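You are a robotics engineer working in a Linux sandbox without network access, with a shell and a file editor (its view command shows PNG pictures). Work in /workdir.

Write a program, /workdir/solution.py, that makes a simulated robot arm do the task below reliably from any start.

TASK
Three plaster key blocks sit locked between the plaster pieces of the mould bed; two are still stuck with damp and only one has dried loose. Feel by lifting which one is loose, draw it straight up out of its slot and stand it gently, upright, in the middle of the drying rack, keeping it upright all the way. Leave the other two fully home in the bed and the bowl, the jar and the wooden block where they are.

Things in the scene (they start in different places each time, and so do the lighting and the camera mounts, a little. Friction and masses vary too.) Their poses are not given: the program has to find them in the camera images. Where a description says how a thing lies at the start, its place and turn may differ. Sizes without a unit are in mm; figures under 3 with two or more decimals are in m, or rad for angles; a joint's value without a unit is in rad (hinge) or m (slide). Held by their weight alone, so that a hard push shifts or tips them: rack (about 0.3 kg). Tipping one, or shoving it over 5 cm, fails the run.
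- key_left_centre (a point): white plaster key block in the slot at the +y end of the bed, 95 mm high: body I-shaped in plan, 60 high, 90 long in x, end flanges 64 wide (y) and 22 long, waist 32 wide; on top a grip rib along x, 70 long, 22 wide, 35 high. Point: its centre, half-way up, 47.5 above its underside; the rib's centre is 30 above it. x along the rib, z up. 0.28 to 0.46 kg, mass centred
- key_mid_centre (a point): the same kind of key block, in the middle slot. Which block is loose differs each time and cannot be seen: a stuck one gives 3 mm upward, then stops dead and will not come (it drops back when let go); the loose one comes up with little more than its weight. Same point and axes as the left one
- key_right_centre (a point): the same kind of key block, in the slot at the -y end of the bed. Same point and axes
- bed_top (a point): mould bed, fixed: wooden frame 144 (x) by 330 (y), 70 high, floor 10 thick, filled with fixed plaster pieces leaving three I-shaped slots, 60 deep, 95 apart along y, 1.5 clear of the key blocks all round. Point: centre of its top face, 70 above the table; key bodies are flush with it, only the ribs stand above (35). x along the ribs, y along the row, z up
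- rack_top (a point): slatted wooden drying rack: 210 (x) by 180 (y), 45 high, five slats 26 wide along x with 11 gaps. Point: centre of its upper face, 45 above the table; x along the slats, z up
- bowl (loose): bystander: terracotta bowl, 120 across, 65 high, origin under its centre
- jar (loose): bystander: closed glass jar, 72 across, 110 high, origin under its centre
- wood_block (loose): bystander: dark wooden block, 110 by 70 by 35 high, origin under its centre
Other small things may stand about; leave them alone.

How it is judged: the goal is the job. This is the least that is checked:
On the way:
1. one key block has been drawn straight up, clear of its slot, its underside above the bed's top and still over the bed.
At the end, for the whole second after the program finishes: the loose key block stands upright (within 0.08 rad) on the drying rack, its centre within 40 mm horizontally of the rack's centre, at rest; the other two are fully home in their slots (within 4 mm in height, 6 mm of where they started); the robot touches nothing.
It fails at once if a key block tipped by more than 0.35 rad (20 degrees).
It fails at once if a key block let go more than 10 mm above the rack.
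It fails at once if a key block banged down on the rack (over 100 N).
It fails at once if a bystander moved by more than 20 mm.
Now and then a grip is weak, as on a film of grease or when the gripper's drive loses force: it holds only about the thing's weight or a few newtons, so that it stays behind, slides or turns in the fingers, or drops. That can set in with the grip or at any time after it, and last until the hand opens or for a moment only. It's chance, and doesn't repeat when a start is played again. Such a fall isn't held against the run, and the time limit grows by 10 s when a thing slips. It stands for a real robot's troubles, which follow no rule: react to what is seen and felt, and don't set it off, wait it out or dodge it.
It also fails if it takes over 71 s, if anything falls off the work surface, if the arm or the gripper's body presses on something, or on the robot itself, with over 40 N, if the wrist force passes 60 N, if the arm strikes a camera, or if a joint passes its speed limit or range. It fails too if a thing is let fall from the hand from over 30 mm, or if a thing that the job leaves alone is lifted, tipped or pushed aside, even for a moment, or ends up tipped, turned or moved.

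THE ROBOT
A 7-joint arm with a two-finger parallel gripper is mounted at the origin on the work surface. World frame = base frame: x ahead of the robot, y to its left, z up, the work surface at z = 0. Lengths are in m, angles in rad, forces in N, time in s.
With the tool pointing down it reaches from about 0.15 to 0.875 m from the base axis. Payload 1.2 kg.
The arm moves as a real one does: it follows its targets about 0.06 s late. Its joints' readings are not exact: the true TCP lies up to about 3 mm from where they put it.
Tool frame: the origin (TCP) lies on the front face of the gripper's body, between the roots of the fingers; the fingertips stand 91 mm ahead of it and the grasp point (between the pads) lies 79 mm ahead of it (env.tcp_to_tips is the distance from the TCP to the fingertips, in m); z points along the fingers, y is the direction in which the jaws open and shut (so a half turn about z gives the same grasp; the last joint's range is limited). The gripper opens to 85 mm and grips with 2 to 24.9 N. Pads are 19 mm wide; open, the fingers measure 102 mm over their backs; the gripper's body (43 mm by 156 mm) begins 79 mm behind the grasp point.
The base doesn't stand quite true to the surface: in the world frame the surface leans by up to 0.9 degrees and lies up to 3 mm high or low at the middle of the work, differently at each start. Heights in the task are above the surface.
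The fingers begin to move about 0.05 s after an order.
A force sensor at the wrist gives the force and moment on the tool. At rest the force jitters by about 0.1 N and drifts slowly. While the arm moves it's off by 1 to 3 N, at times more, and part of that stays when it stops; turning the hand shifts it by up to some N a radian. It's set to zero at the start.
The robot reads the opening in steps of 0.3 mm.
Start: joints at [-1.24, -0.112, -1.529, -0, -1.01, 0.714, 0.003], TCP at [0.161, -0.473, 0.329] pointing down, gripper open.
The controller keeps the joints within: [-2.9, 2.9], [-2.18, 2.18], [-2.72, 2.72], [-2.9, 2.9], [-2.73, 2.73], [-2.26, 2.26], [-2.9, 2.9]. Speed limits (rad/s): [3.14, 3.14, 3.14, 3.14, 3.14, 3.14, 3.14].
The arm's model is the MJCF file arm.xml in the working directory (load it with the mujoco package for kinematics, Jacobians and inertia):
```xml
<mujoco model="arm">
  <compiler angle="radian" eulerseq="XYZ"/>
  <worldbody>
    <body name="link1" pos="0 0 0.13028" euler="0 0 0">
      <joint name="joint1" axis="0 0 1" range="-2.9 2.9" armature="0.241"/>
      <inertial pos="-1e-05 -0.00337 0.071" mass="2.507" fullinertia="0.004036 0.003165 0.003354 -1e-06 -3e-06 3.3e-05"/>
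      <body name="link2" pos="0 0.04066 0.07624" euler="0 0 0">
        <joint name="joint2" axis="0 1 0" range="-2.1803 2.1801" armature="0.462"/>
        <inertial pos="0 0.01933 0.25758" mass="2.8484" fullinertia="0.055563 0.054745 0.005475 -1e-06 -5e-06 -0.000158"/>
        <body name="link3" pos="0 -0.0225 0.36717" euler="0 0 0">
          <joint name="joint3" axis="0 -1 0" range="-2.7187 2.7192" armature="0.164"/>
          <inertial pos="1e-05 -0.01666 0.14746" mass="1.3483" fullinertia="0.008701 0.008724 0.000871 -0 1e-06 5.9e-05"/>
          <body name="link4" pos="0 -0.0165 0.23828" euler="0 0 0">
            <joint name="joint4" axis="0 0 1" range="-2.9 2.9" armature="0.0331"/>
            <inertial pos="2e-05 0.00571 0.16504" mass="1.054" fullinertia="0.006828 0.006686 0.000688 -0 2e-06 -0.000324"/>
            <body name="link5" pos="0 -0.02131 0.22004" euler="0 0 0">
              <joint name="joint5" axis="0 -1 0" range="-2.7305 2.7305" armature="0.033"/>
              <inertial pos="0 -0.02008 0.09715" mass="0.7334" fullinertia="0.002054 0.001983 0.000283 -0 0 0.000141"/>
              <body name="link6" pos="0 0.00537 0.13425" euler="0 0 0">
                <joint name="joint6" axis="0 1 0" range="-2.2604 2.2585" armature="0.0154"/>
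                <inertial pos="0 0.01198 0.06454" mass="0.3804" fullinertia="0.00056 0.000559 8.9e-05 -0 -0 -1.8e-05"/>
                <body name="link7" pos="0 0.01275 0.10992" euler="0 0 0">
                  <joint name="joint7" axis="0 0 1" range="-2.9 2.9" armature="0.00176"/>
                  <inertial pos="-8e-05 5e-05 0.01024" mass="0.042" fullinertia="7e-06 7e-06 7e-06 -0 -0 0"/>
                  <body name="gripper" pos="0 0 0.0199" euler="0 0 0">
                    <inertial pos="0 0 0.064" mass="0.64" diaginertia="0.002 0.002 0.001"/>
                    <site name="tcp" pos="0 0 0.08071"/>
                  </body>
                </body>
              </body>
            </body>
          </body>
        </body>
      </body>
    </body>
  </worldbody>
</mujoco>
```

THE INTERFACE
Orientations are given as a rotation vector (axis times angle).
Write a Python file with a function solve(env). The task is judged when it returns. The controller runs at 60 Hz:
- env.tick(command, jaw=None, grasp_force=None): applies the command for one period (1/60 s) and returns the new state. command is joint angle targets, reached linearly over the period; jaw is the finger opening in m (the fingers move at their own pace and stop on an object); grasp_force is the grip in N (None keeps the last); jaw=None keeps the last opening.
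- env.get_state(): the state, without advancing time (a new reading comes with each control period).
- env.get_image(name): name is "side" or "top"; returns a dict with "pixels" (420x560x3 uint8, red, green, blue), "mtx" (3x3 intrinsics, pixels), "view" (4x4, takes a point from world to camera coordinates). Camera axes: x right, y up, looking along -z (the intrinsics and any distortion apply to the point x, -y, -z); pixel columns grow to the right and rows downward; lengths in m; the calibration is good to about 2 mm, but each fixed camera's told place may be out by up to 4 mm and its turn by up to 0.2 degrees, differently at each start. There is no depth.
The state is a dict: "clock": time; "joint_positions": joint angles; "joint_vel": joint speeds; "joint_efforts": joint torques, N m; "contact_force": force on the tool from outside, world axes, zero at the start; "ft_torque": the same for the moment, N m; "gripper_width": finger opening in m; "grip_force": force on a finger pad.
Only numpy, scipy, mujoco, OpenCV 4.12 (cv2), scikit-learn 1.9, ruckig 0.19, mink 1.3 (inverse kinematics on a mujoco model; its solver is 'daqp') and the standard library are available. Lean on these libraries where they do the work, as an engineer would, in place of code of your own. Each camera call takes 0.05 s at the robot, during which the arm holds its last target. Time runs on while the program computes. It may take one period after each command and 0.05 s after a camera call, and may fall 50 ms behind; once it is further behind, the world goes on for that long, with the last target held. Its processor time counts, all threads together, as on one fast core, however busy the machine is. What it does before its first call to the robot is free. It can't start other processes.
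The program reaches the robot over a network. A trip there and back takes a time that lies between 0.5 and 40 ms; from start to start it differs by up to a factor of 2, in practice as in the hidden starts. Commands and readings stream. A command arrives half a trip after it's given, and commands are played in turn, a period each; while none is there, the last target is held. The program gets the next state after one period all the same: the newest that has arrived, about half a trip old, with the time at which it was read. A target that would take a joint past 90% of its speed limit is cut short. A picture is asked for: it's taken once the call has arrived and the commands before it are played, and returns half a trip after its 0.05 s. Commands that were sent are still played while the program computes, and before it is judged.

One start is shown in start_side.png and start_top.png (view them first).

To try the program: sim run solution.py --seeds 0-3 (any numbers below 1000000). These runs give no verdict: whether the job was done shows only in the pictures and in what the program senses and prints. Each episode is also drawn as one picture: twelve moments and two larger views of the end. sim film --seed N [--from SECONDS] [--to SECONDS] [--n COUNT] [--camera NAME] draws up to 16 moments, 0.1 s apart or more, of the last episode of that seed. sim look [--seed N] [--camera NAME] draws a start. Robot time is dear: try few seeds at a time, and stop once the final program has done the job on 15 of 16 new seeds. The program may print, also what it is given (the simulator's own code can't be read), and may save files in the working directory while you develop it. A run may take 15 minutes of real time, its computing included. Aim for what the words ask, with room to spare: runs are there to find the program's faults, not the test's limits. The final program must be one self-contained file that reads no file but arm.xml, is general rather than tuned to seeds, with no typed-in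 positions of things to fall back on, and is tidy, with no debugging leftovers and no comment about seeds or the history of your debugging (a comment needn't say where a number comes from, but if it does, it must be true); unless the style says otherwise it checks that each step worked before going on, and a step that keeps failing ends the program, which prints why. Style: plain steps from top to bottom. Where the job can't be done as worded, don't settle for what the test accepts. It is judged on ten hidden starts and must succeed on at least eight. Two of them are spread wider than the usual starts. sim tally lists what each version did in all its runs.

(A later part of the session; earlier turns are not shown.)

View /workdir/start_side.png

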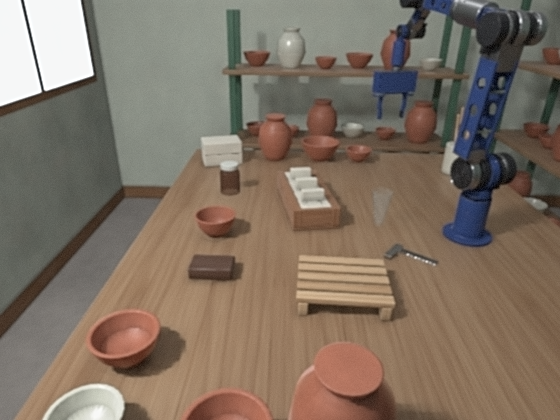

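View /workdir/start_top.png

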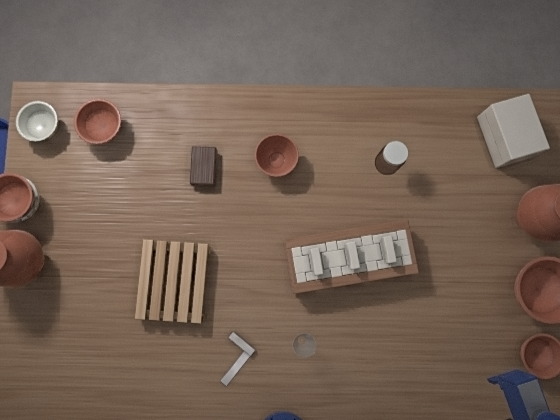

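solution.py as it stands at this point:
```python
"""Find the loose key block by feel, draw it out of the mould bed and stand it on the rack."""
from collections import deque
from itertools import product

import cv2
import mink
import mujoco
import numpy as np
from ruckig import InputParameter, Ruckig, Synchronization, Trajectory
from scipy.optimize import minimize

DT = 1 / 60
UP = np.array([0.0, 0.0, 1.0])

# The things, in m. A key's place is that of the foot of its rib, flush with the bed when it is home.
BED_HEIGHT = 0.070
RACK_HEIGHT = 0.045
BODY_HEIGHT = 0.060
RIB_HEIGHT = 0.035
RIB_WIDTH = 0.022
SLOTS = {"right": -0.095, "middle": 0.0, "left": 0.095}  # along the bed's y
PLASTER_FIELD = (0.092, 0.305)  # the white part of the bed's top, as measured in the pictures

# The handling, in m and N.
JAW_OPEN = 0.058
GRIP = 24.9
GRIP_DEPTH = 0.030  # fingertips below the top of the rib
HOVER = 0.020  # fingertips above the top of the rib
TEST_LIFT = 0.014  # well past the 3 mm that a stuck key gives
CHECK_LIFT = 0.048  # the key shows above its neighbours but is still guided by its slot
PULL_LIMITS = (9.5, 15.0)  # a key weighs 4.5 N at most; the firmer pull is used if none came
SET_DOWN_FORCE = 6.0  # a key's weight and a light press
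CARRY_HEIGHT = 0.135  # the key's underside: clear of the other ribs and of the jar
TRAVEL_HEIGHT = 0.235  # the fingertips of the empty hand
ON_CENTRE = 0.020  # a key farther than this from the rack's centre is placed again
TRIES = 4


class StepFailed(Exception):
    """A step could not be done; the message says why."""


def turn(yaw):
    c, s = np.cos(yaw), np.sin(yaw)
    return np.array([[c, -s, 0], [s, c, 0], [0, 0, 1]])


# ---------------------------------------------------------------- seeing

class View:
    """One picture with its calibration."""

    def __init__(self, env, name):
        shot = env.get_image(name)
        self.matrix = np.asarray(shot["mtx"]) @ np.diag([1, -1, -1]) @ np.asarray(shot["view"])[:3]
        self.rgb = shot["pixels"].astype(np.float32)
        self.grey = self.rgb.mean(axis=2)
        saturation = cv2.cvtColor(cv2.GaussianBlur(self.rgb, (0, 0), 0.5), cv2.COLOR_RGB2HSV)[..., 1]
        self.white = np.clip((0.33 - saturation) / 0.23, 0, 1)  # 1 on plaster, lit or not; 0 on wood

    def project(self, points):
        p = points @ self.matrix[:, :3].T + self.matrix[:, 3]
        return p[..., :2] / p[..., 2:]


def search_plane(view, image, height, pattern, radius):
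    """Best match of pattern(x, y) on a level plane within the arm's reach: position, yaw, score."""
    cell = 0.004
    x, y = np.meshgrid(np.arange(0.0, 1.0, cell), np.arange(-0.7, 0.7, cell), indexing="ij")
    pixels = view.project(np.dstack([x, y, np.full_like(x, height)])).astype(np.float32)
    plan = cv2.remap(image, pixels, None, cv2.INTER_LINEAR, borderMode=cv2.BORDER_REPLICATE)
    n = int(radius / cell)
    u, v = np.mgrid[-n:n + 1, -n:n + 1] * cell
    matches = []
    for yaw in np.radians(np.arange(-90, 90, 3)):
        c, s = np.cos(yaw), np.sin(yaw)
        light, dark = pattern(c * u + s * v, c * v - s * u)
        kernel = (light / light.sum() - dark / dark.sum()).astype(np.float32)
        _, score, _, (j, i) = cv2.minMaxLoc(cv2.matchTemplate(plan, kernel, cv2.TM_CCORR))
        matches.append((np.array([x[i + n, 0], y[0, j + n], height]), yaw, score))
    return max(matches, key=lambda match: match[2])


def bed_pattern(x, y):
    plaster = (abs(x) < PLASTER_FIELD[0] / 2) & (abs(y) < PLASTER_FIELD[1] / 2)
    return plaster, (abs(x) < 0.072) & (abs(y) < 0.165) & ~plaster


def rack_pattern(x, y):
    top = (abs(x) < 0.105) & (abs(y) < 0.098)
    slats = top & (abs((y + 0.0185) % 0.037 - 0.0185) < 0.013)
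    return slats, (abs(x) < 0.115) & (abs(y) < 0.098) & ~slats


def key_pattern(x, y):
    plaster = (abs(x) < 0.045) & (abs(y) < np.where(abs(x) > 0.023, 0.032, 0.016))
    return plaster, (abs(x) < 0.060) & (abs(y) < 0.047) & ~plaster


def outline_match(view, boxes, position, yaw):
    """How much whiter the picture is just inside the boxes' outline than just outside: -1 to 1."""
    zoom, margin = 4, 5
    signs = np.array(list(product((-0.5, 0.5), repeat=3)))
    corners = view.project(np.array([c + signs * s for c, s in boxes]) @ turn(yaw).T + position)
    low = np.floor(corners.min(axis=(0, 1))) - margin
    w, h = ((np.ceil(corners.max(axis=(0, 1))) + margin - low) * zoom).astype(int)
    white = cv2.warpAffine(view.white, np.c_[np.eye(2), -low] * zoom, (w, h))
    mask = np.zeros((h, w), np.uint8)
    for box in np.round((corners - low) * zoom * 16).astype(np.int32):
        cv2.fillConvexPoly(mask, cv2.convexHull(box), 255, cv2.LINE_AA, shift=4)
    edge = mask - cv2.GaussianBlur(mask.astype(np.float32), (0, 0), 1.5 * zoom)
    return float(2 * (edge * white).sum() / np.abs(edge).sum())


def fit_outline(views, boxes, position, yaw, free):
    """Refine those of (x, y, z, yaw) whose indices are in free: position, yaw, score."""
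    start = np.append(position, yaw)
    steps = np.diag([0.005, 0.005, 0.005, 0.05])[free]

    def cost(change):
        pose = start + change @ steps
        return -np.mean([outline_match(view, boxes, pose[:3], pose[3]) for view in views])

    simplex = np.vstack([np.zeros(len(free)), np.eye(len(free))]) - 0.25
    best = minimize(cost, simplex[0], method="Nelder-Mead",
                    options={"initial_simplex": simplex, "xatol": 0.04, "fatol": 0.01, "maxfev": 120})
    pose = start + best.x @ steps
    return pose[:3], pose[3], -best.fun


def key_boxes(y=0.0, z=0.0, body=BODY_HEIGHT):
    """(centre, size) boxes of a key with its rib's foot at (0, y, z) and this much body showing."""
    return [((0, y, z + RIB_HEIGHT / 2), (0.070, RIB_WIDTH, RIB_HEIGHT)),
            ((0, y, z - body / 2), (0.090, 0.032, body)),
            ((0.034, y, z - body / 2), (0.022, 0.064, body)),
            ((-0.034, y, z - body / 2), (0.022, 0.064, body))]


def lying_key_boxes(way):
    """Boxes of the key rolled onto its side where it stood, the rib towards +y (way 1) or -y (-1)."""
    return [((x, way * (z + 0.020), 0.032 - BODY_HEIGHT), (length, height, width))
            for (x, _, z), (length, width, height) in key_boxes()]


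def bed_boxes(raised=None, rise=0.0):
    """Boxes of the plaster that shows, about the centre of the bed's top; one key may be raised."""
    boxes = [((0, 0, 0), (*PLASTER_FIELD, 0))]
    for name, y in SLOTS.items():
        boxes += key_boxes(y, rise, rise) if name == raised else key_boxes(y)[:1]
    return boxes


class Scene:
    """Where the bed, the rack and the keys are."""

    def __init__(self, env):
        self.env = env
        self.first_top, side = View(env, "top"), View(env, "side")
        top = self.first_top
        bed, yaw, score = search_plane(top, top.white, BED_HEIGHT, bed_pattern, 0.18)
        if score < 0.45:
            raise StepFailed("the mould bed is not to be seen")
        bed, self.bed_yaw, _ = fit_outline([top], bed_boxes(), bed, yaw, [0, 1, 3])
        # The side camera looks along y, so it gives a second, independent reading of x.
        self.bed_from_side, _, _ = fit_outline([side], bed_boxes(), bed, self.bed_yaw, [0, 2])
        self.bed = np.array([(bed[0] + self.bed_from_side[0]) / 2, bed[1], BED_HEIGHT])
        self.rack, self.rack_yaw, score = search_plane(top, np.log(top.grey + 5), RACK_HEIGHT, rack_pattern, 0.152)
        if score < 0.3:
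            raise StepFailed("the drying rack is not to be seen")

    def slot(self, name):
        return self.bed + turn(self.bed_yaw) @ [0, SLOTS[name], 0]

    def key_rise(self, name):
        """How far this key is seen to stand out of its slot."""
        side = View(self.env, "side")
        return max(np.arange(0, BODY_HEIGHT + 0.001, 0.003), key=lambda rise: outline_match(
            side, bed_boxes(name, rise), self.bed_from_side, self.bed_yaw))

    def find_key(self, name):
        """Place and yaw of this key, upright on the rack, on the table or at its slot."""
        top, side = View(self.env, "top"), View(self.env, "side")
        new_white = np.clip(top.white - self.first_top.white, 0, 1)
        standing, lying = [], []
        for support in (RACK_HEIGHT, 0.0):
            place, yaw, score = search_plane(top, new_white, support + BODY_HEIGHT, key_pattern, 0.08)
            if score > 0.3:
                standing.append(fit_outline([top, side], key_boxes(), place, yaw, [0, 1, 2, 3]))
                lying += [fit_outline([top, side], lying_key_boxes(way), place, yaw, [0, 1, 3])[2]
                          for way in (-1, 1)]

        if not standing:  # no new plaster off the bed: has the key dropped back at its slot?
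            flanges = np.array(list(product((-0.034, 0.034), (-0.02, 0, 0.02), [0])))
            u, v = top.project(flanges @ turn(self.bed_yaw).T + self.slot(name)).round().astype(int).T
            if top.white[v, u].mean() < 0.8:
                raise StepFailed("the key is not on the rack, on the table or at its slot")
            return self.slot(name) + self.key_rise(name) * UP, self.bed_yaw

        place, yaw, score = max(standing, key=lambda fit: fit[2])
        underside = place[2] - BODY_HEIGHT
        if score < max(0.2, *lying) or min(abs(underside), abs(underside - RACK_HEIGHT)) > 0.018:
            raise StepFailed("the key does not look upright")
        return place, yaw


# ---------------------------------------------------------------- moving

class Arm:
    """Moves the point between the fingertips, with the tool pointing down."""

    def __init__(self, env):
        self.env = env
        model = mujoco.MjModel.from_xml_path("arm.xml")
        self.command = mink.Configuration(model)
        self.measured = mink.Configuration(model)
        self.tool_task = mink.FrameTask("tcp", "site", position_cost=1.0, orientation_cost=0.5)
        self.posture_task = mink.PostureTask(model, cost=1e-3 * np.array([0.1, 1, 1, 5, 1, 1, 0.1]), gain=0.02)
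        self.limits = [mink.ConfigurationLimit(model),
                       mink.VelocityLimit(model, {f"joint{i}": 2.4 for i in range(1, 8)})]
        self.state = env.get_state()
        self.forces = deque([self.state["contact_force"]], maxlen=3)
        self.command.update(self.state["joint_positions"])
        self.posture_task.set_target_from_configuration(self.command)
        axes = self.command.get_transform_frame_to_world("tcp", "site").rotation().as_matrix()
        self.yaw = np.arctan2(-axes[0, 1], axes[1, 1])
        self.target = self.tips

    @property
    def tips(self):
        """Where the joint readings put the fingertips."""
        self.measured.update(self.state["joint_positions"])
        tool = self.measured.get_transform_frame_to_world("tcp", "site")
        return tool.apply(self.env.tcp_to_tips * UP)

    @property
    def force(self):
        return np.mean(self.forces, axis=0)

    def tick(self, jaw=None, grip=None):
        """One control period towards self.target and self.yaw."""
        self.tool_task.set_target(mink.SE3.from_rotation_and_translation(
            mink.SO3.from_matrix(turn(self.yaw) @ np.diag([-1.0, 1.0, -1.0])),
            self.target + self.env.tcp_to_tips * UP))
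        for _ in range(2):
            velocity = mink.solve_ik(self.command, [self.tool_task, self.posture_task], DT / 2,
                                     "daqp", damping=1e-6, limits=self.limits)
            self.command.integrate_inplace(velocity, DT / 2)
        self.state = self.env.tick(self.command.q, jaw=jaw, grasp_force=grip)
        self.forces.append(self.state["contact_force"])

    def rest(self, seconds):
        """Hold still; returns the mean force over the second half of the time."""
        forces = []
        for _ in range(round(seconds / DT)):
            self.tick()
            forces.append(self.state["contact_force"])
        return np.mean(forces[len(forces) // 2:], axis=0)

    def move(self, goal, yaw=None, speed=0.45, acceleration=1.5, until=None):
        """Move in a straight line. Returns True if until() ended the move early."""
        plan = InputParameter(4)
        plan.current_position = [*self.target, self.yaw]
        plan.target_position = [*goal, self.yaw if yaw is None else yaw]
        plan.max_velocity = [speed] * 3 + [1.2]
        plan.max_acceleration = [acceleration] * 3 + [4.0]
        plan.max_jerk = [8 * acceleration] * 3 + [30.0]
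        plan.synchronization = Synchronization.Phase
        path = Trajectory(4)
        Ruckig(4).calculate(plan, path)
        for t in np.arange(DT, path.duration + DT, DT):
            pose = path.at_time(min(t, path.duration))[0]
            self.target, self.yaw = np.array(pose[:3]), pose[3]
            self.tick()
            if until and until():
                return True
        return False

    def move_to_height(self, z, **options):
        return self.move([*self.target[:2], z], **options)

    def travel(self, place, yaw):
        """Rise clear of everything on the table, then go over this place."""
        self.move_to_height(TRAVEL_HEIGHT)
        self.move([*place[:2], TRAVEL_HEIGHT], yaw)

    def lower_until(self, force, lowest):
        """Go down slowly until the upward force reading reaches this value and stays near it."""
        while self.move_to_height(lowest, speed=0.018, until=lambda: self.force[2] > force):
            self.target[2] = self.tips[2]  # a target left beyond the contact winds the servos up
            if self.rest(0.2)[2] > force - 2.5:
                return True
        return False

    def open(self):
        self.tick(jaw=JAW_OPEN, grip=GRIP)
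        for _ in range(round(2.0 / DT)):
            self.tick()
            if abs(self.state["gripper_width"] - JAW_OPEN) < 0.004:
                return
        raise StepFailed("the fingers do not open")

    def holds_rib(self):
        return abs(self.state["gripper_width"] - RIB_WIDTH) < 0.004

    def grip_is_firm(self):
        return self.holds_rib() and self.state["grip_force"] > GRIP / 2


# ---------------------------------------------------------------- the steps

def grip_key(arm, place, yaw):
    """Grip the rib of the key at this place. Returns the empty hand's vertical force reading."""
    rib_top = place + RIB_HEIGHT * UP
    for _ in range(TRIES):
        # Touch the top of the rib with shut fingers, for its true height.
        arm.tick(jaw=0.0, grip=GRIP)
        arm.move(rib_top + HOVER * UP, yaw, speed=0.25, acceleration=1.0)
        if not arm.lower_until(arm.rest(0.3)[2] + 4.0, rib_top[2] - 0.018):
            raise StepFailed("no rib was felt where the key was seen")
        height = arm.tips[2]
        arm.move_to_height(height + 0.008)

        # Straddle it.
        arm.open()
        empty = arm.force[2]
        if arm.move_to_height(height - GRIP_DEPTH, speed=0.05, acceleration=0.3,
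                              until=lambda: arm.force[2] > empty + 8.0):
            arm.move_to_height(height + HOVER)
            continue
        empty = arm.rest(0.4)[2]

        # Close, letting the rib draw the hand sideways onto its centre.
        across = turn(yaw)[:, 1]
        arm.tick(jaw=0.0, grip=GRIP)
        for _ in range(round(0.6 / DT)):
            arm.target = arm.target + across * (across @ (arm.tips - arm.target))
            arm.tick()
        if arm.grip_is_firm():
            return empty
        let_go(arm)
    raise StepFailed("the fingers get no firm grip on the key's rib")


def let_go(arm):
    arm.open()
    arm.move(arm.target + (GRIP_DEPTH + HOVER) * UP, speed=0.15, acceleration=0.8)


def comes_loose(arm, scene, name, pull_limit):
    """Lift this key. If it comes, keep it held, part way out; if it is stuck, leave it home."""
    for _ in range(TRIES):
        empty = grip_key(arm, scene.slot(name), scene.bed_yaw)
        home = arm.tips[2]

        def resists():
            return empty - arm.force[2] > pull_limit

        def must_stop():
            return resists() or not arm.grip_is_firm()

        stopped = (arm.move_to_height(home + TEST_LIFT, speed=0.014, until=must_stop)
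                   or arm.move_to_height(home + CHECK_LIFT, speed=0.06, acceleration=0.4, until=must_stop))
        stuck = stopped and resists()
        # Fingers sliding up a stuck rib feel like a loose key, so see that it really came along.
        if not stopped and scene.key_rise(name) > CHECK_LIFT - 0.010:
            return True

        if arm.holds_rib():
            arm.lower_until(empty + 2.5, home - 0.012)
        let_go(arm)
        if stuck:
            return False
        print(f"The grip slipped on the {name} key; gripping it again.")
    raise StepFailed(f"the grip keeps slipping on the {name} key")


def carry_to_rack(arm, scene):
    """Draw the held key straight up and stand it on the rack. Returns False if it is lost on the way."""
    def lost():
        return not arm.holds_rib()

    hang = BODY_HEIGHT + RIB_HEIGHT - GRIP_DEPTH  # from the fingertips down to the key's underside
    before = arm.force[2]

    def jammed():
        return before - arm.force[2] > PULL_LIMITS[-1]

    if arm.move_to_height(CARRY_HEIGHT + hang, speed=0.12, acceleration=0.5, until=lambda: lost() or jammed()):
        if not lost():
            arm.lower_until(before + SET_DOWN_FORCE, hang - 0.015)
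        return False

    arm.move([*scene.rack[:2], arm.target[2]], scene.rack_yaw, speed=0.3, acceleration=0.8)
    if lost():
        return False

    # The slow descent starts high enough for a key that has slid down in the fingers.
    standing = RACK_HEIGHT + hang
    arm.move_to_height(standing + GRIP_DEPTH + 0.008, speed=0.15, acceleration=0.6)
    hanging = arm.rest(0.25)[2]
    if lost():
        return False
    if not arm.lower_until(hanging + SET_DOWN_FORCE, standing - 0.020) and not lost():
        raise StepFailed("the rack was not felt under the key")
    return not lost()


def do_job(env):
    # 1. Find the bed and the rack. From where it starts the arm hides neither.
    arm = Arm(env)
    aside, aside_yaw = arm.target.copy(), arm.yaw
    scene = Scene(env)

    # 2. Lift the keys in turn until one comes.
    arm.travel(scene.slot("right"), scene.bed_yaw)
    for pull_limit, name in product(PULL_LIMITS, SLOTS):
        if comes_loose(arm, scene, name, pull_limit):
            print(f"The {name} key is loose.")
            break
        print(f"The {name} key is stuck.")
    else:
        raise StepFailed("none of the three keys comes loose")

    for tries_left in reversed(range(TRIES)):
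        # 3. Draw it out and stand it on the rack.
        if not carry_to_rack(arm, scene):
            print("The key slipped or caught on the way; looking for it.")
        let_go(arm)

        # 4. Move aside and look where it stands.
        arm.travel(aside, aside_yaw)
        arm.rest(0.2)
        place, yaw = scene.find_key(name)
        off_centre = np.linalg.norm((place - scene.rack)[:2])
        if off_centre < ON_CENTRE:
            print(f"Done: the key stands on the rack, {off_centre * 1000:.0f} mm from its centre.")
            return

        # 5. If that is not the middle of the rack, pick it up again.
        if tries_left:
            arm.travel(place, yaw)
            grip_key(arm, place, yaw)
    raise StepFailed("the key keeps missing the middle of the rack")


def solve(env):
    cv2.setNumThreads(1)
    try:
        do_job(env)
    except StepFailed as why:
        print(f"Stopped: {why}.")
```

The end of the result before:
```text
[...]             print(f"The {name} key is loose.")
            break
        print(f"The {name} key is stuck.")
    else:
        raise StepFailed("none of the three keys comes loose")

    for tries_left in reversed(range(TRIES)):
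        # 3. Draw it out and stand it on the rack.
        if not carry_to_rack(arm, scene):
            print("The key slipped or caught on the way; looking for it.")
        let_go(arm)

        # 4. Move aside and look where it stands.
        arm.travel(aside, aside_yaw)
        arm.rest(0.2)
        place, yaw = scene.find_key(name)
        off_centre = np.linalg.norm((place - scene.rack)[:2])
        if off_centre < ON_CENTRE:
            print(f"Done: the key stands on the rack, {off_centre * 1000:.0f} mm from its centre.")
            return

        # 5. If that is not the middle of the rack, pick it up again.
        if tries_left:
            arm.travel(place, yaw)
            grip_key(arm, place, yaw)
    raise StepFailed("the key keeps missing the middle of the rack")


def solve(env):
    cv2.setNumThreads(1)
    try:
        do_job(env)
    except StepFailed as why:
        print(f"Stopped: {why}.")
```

```bash
cd /workdir; p=$(sim film --seed 111 --from 13 --to 24.25 --n 16 | grep -o '/workdir.*png'); echo $p; python -c "
import cv2,numpy as np
i=cv2.imread('$p');print(i.shape);h,w=i.shape[0]//4,i.shape[1]//4
T=[cv2.resize(i[r*h+h//5:r*h+h//5+h*2//5,c*w+w*3//8:c*w+w*3//8+w//4],(400,400),interpolation=cv2.INTER_CUBIC) for r in range(4) for c in range(4)]
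cv2.imwrite('m.png',np.vstack([np.hstack(T[k:k+4]) for k in range(0,16,4)]))"
```

View /workdir/m.png

```text
/workdir/pics/part_0_111.png
(900, 1200, 3)
```

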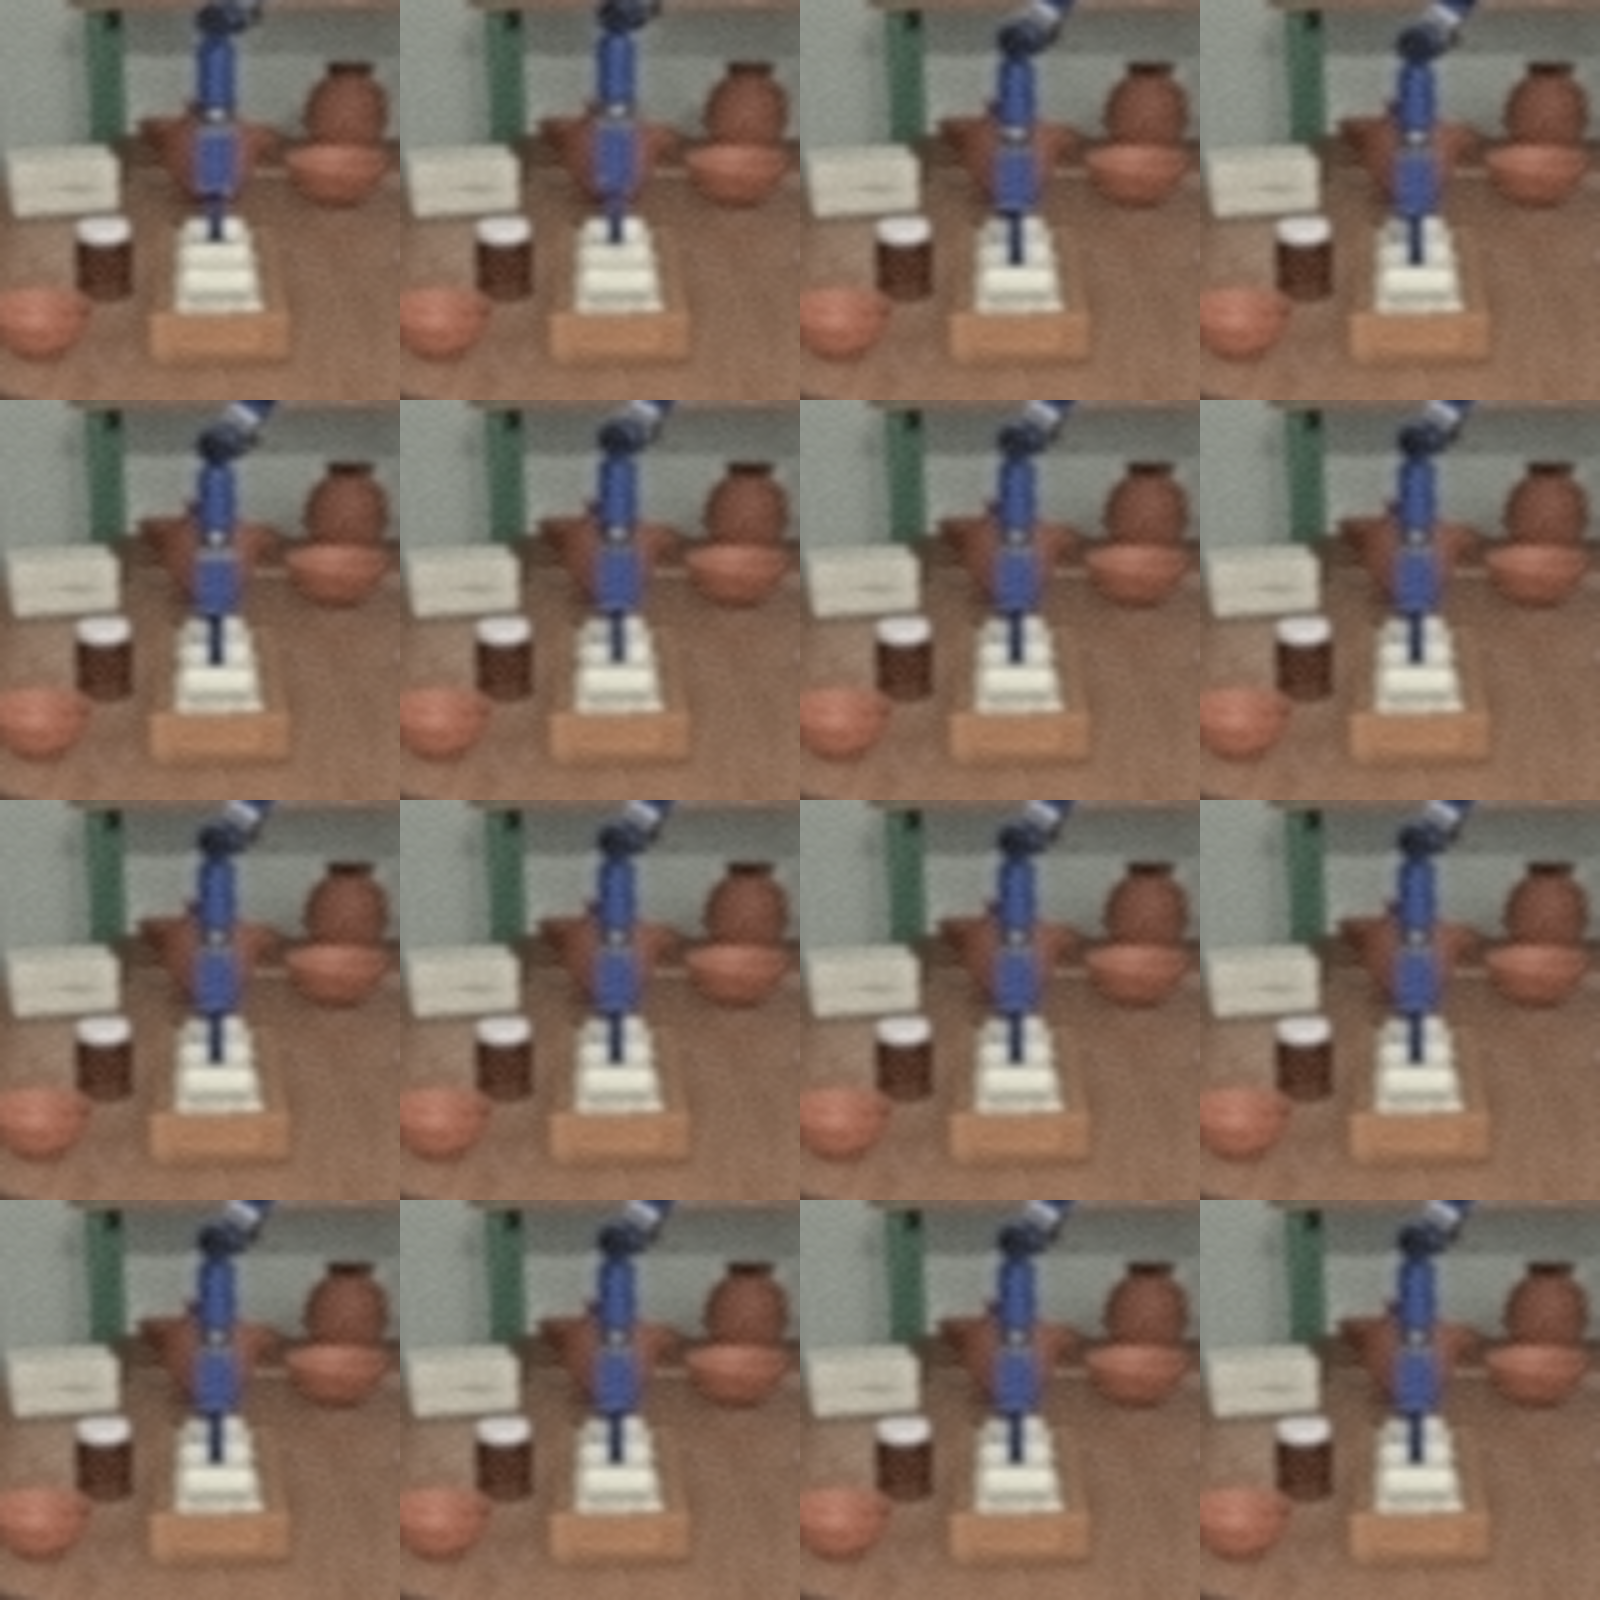

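```bash
cd /workdir; python - <<'E'
s=open('solution.py').read()
def R(a,b):
    global s
    assert a in s,a
    s=s.replace(a,b)
i=s.index('    def lower_until'); j=s.index('    def open(')
s=s[:i]+'''    def lower_until(self, force, lowest):
        """Go down slowly until the upward force reading reaches this value. False if it never does.

        The force must outlast a pause or, as in a sliding grip, come back with every push.
        """
        for _ in range(3):
            if not self.move_to_height(lowest, speed=0.018, until=lambda: self.force[2] > force):
                return False
            self.target[2] = self.tips[2]  # a target left beyond the contact winds the servos up
            if self.rest(0.2)[2] > force - 2.5:
                break
        return True

'''+s[j:]
R('''            return empty
        let_go''','''            return empty
        print("The grip is not firm; gripping again.")
        let_go''')
R('''            arm.move_to_height(height + HOVER)
''','''            print("The fingers met something beside the rib; trying again.")
            arm.move_to_height(height + HOVER)
''')
R("# 1 on plaster, lit or not; 0 on wood","# near 1 on plaster, near 0 on wood")
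s=s.replace("self.rgb","rgb")
open('solution.py','w').write(s)
E
sim run solution.py --seeds 111 | grep -v drawn; sim run solution.py --seeds 200-207 | grep -v drawn
```

```text
seed 111: ran (37.98 s, 0.63 s of it while the program computed)
  peaks (forces smoothed over 0.04 s; joint_speed as a share of its limit): {'wrist_N': 15.21, 'joint_speed': 0.51}
  printed:
    The right key is stuck.
    The middle key is stuck.
    The left key is loose.
    Done: the key stands on the rack, 7 mm from its centre.
1 run
seed 200: ran (22.36 s, 0.72 s of it while the program computed)
  peaks (forces smoothed over 0.04 s; joint_speed as a share of its limit): {'wrist_N': 5.81, 'joint_speed': 0.46}
  printed:
    The right key is loose.
    Done: the key stands on the rack, 3 mm from its centre.
seed 201: ran (38.61 s, 0.63 s of it while the program computed)
  peaks (forces smoothed over 0.04 s; joint_speed as a share of its limit): {'wrist_N': 14.28, 'joint_speed': 0.52}
  printed:
    The right key is stuck.
    The middle key is stuck.
    The left key is loose.
    Done: the key stands on the rack, 1 mm from its centre.
seed 202: ran (21.89 s, 0.72 s of it while the program computed)
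  peaks (forces smoothed over 0.04 s; joint_speed as a share of its limit): {'wrist_N': 5.73, 'joint_speed': 0.5}
  printed:
    The right key is loose.
    Done: the key stands on the rack, 2 mm from its centre.
seed 203: ran (21.57 s, 0.57 s of it while the program computed)
  peaks (forces smoothed over 0.04 s; joint_speed as a share of its limit): {'wrist_N': 5.69, 'joint_speed': 0.52}
  printed:
    The right key is loose.
    Done: the key stands on the rack, 4 mm from its centre.
seed 204: ran (45.48 s, 0.66 s of it while the program computed)
  peaks (forces smoothed over 0.04 s; joint_speed as a share of its limit): {'wrist_N': 14.89, 'joint_speed': 0.47}
  printed:
    The right key is stuck.
    The grip slipped on the middle key; gripping it again.
    The middle key is stuck.
    The left key is loose.
    Done: the key stands on the rack, 3 mm from its centre.
seed 205: ran (38.14 s, 0.58 s of it while the program computed)
  peaks (forces smoothed over 0.04 s; joint_speed as a share of its limit): {'wrist_N': 14.63, 'joint_speed': 0.45}
  printed:
    The right key is stuck.
    The middle key is stuck.
    The left key is loose.
    Done: the key stands on the rack, 3 mm from its centre.
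seed 206: ran (30.72 s, 0.7 s of it while the program computed)
  peaks (forces smoothed over 0.04 s; joint_speed as a share of its limit): {'wrist_N': 13.62, 'joint_speed': 0.47}
  printed:
    The right key is stuck.
    The middle key is loose.
    Done: the key stands on the rack, 3 mm from its centre.
seed 207: ran (20.88 s, 0.59 s of it while the program computed)
  peaks (forces smoothed over 0.04 s; joint_speed as a share of its limit): {'wrist_N': 4.97, 'joint_speed': 0.46}
  printed:
    The right key is loose.
    Done: the key stands on the rack, 1 mm from its centre.
8 run
```

```bash
cd /workdir; (cat solution.py; cat <<'E'

_g=grip_key; _t=Arm.tick; _l=Arm.lower_until; M={}
def grip_key(arm,p,y):
    r=_g(arm,p,y); M.setdefault('t',arm.state['clock']+.25); return r
def tick(s,jaw=None,grip=None):
    if 't' in M and s.state['clock']>M['t'] and 'd' not in M: M['d']=1; jaw,grip=0.0,2.0
    _t(s,jaw,grip)
def low(s,f,z):
    t=s.state['clock']; r=_l(s,f,z); print('lower',r,round(s.state['clock']-t,1),round(s.force[2]-f,1)); return r
Arm.tick=tick; Arm.lower_until=low
E
) > inj.py; sim run inj.py --seeds 111 | grep -v drawn; sim run solution.py --seeds 208-215 | grep -v drawn; sim tally | tail -3; python -c "
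import cv2,numpy as np,glob
I=[cv2.imread(glob.glob(f'pics/film_*_{s}.png')[0]) for s in range(200,216)]
I=[np.hstack([i[800:1060,100:480],i[820:1080,780:1080]]) for i in I]; I+=[I[0]*0]*2
cv2.imwrite('m.png',np.vstack([np.hstack(I[i:i+3]) for i in range(0,18,3)]))"
```

View /workdir/m.png

```text
seed 111: ran (44.15 s, 0.61 s of it while the program computed)
  peaks (forces smoothed over 0.04 s; joint_speed as a share of its limit): {'wrist_N': 15.19, 'joint_speed': 0.51}
  printed:
    lower True 1.3 1.5
    lower True 0.7 -1.1
    The grip slipped on the right key; gripping it again.
    lower True 1.3 2.0
    lower True 1.1 -0.3
    The right key is stuck.
    lower True 1.3 1.9
    lower True 1.0 -2.0
    The middle key is stuck.
    lower True 1.3 1.3
    The left key is loose.
    lower True 2.5 2.2
    Done: the key stands on the rack, 7 mm from its centre.
1 run
seed 208: ran (30.07 s, 0.75 s of it while the program computed)
  peaks (forces smoothed over 0.04 s; joint_speed as a share of its limit): {'wrist_N': 13.78, 'joint_speed': 0.48}
  printed:
    The right key is stuck.
    The middle key is loose.
    Done: the key stands on the rack, 3 mm from its centre.
seed 209: ran (29.03 s, 0.64 s of it while the program computed)
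  peaks (forces smoothed over 0.04 s; joint_speed as a share of its limit): {'wrist_N': 14.68, 'joint_speed': 0.46}
  printed:
    The right key is stuck.
    The middle key is loose.
    Done: the key stands on the rack, 7 mm from its centre.
seed 210: ran (30.15 s, 0.62 s of it while the program computed)
  peaks (forces smoothed over 0.04 s; joint_speed as a share of its limit): {'wrist_N': 14.73, 'joint_speed': 0.46}
  printed:
    The right key is stuck.
    The middle key is loose.
    Done: the key stands on the rack, 9 mm from its centre.
seed 211: ran (21.44 s, 0.67 s of it while the program computed)
  peaks (forces smoothed over 0.04 s; joint_speed as a share of its limit): {'wrist_N': 6.35, 'joint_speed': 0.46}
  printed:
    The right key is loose.
    Done: the key stands on the rack, 3 mm from its centre.
seed 212: ran (46.43 s, 0.71 s of it while the program computed)
  peaks (forces smoothed over 0.04 s; joint_speed as a share of its limit): {'wrist_N': 15.12, 'joint_speed': 0.46}
  printed:
    The grip slipped on the right key; gripping it again.
    The grip slipped on the right key; gripping it again.
    The right key is stuck.
    The middle key is loose.
    Done: the key stands on the rack, 3 mm from its centre.
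seed 213: ran (38.24 s, 0.64 s of it while the program computed)
  peaks (forces smoothed over 0.04 s; joint_speed as a share of its limit): {'wrist_N': 14.23, 'joint_speed': 0.49}
  printed:
    The right key is stuck.
    The middle key is stuck.
    The left key is loose.
    Done: the key stands on the rack, 2 mm from its centre.
seed 214: ran (29.68 s, 0.6 s of it while the program computed)
  peaks (forces smoothed over 0.04 s; joint_speed as a share of its limit): {'wrist_N': 13.52, 'joint_speed': 0.47}
  printed:
    The right key is stuck.
    The middle key is loose.
    Done: the key stands on the rack, 2 mm from its centre.
seed 215: ran (37.92 s, 0.57 s of it while the program computed)
  peaks (forces smoothed over 0.04 s; joint_speed as a share of its limit): {'wrist_N': 14.18, 'joint_speed': 0.45}
  printed:
    The right key is stuck.
    The middle key is stuck.
    The left key is loose.
    Done: the key stands on the rack, 1 mm from its centre.
8 run
version 8, solution.py: 16 runs, on seeds 100-115; peak wrist force 16 N, highest fall 0 mm, largest shift of a thing to be left alone 0 mm
version 9, solution.py as it stands: 17 runs, on seeds 111,200-215; peak wrist force 15 N, highest fall 1 mm, largest shift of a thing to be left alone 0 mm
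version 10, inj.py: 1 runs, on seeds 111; peak wrist force 15 N, highest fall 0 mm, largest shift of a thing to be left alone 0 mm
```

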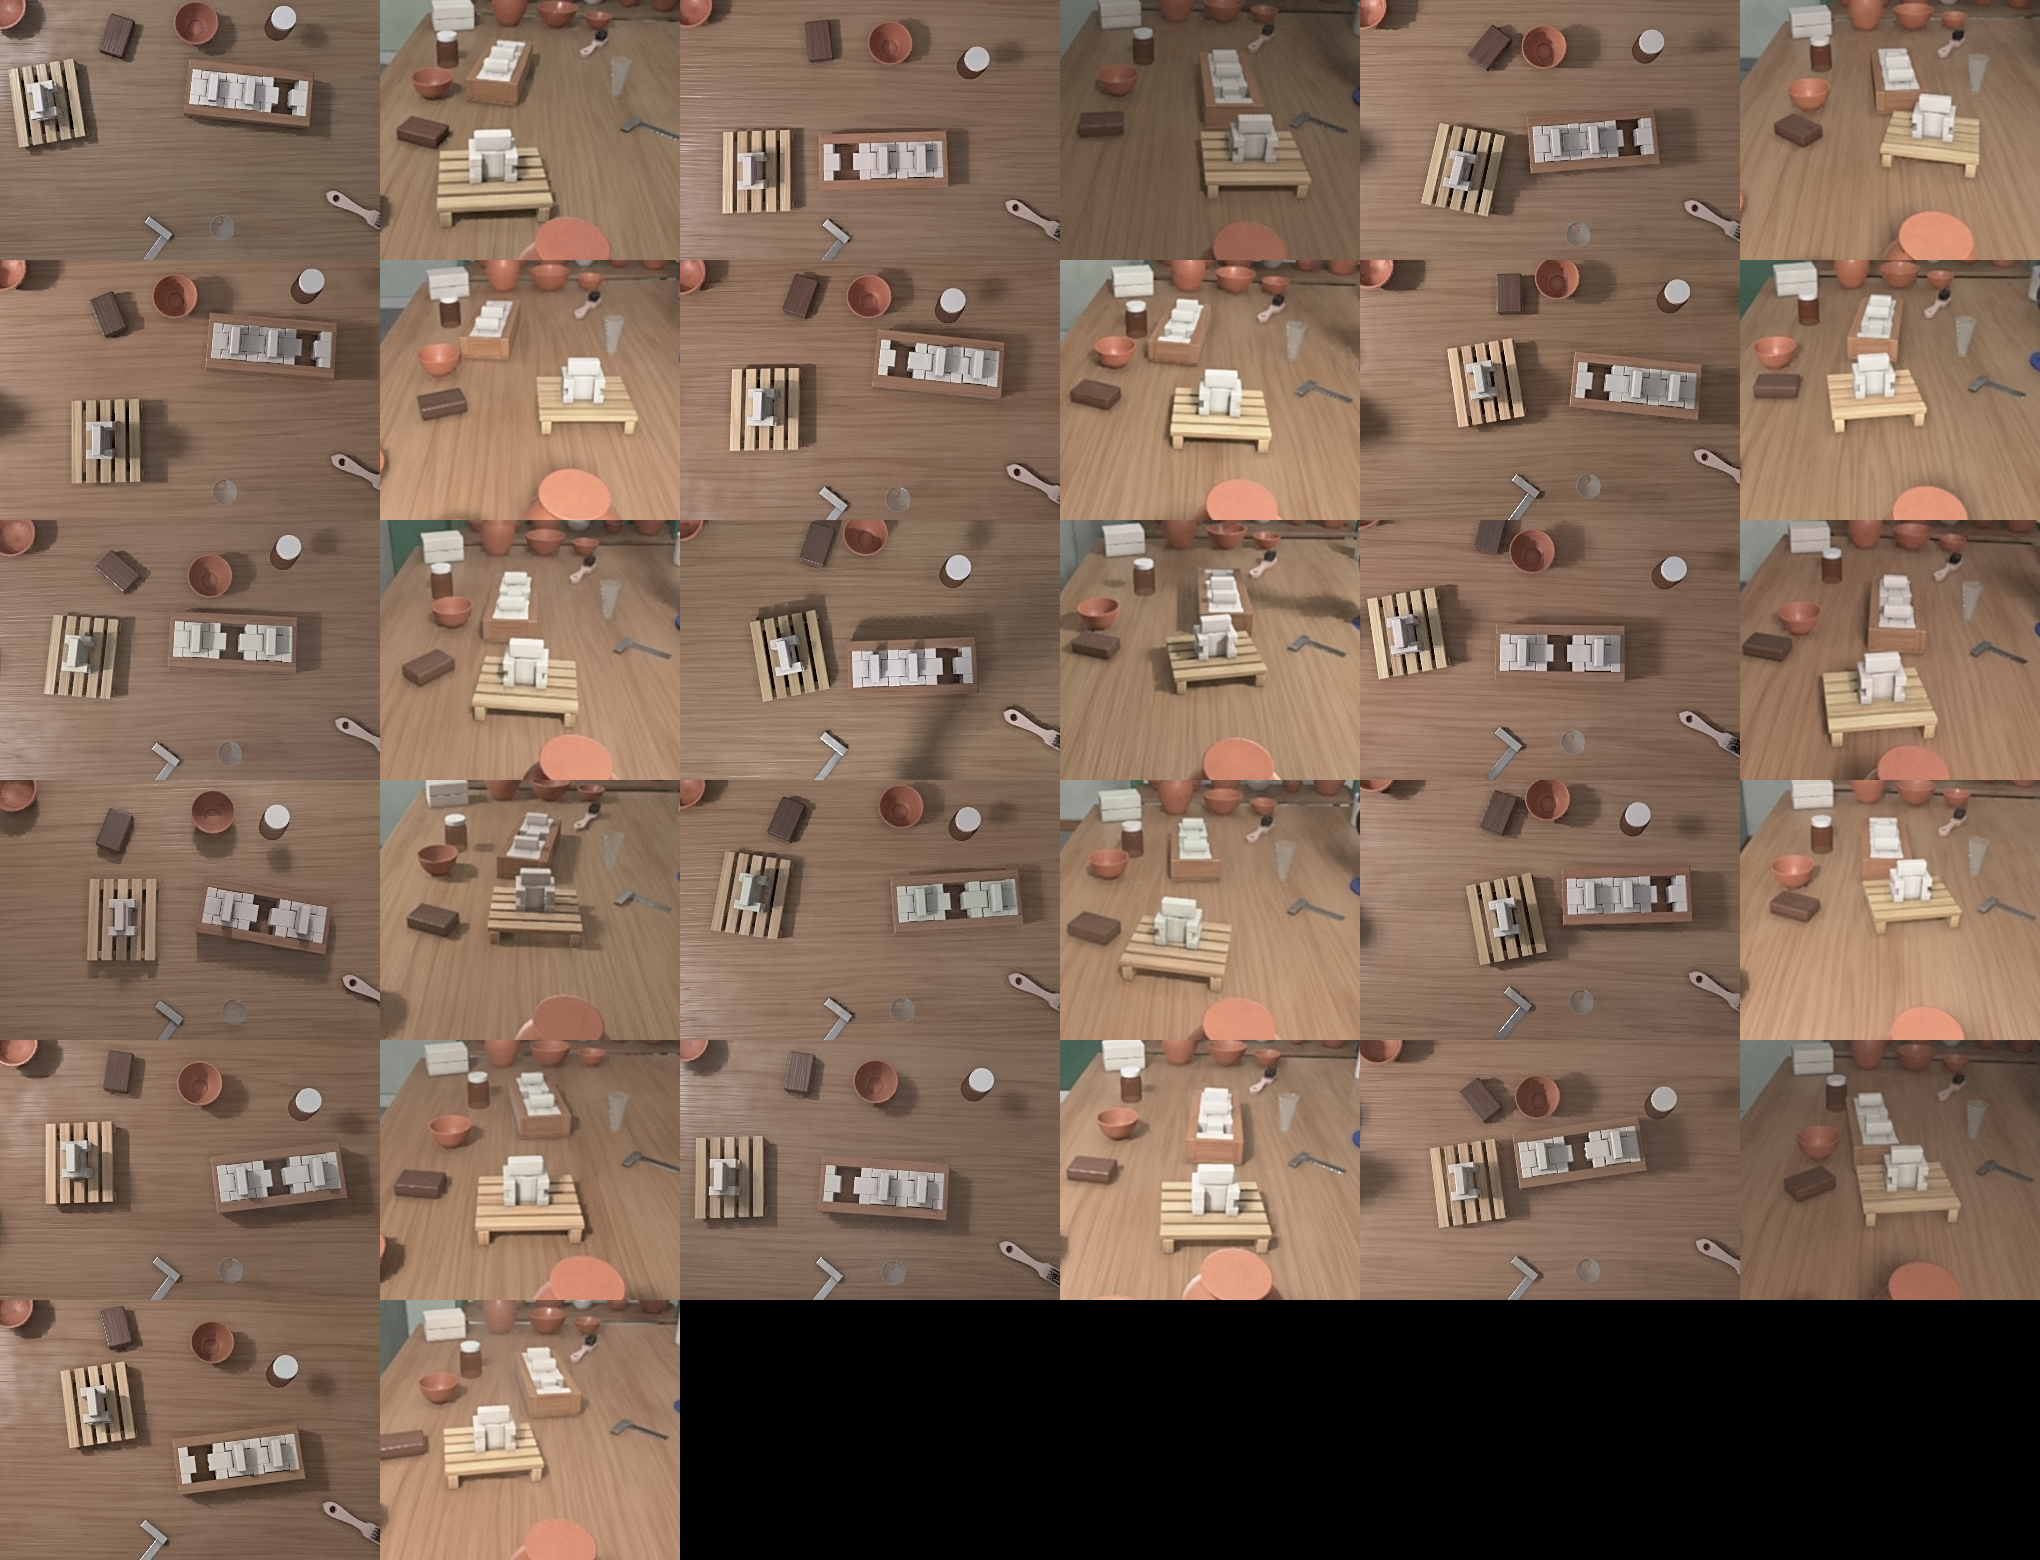

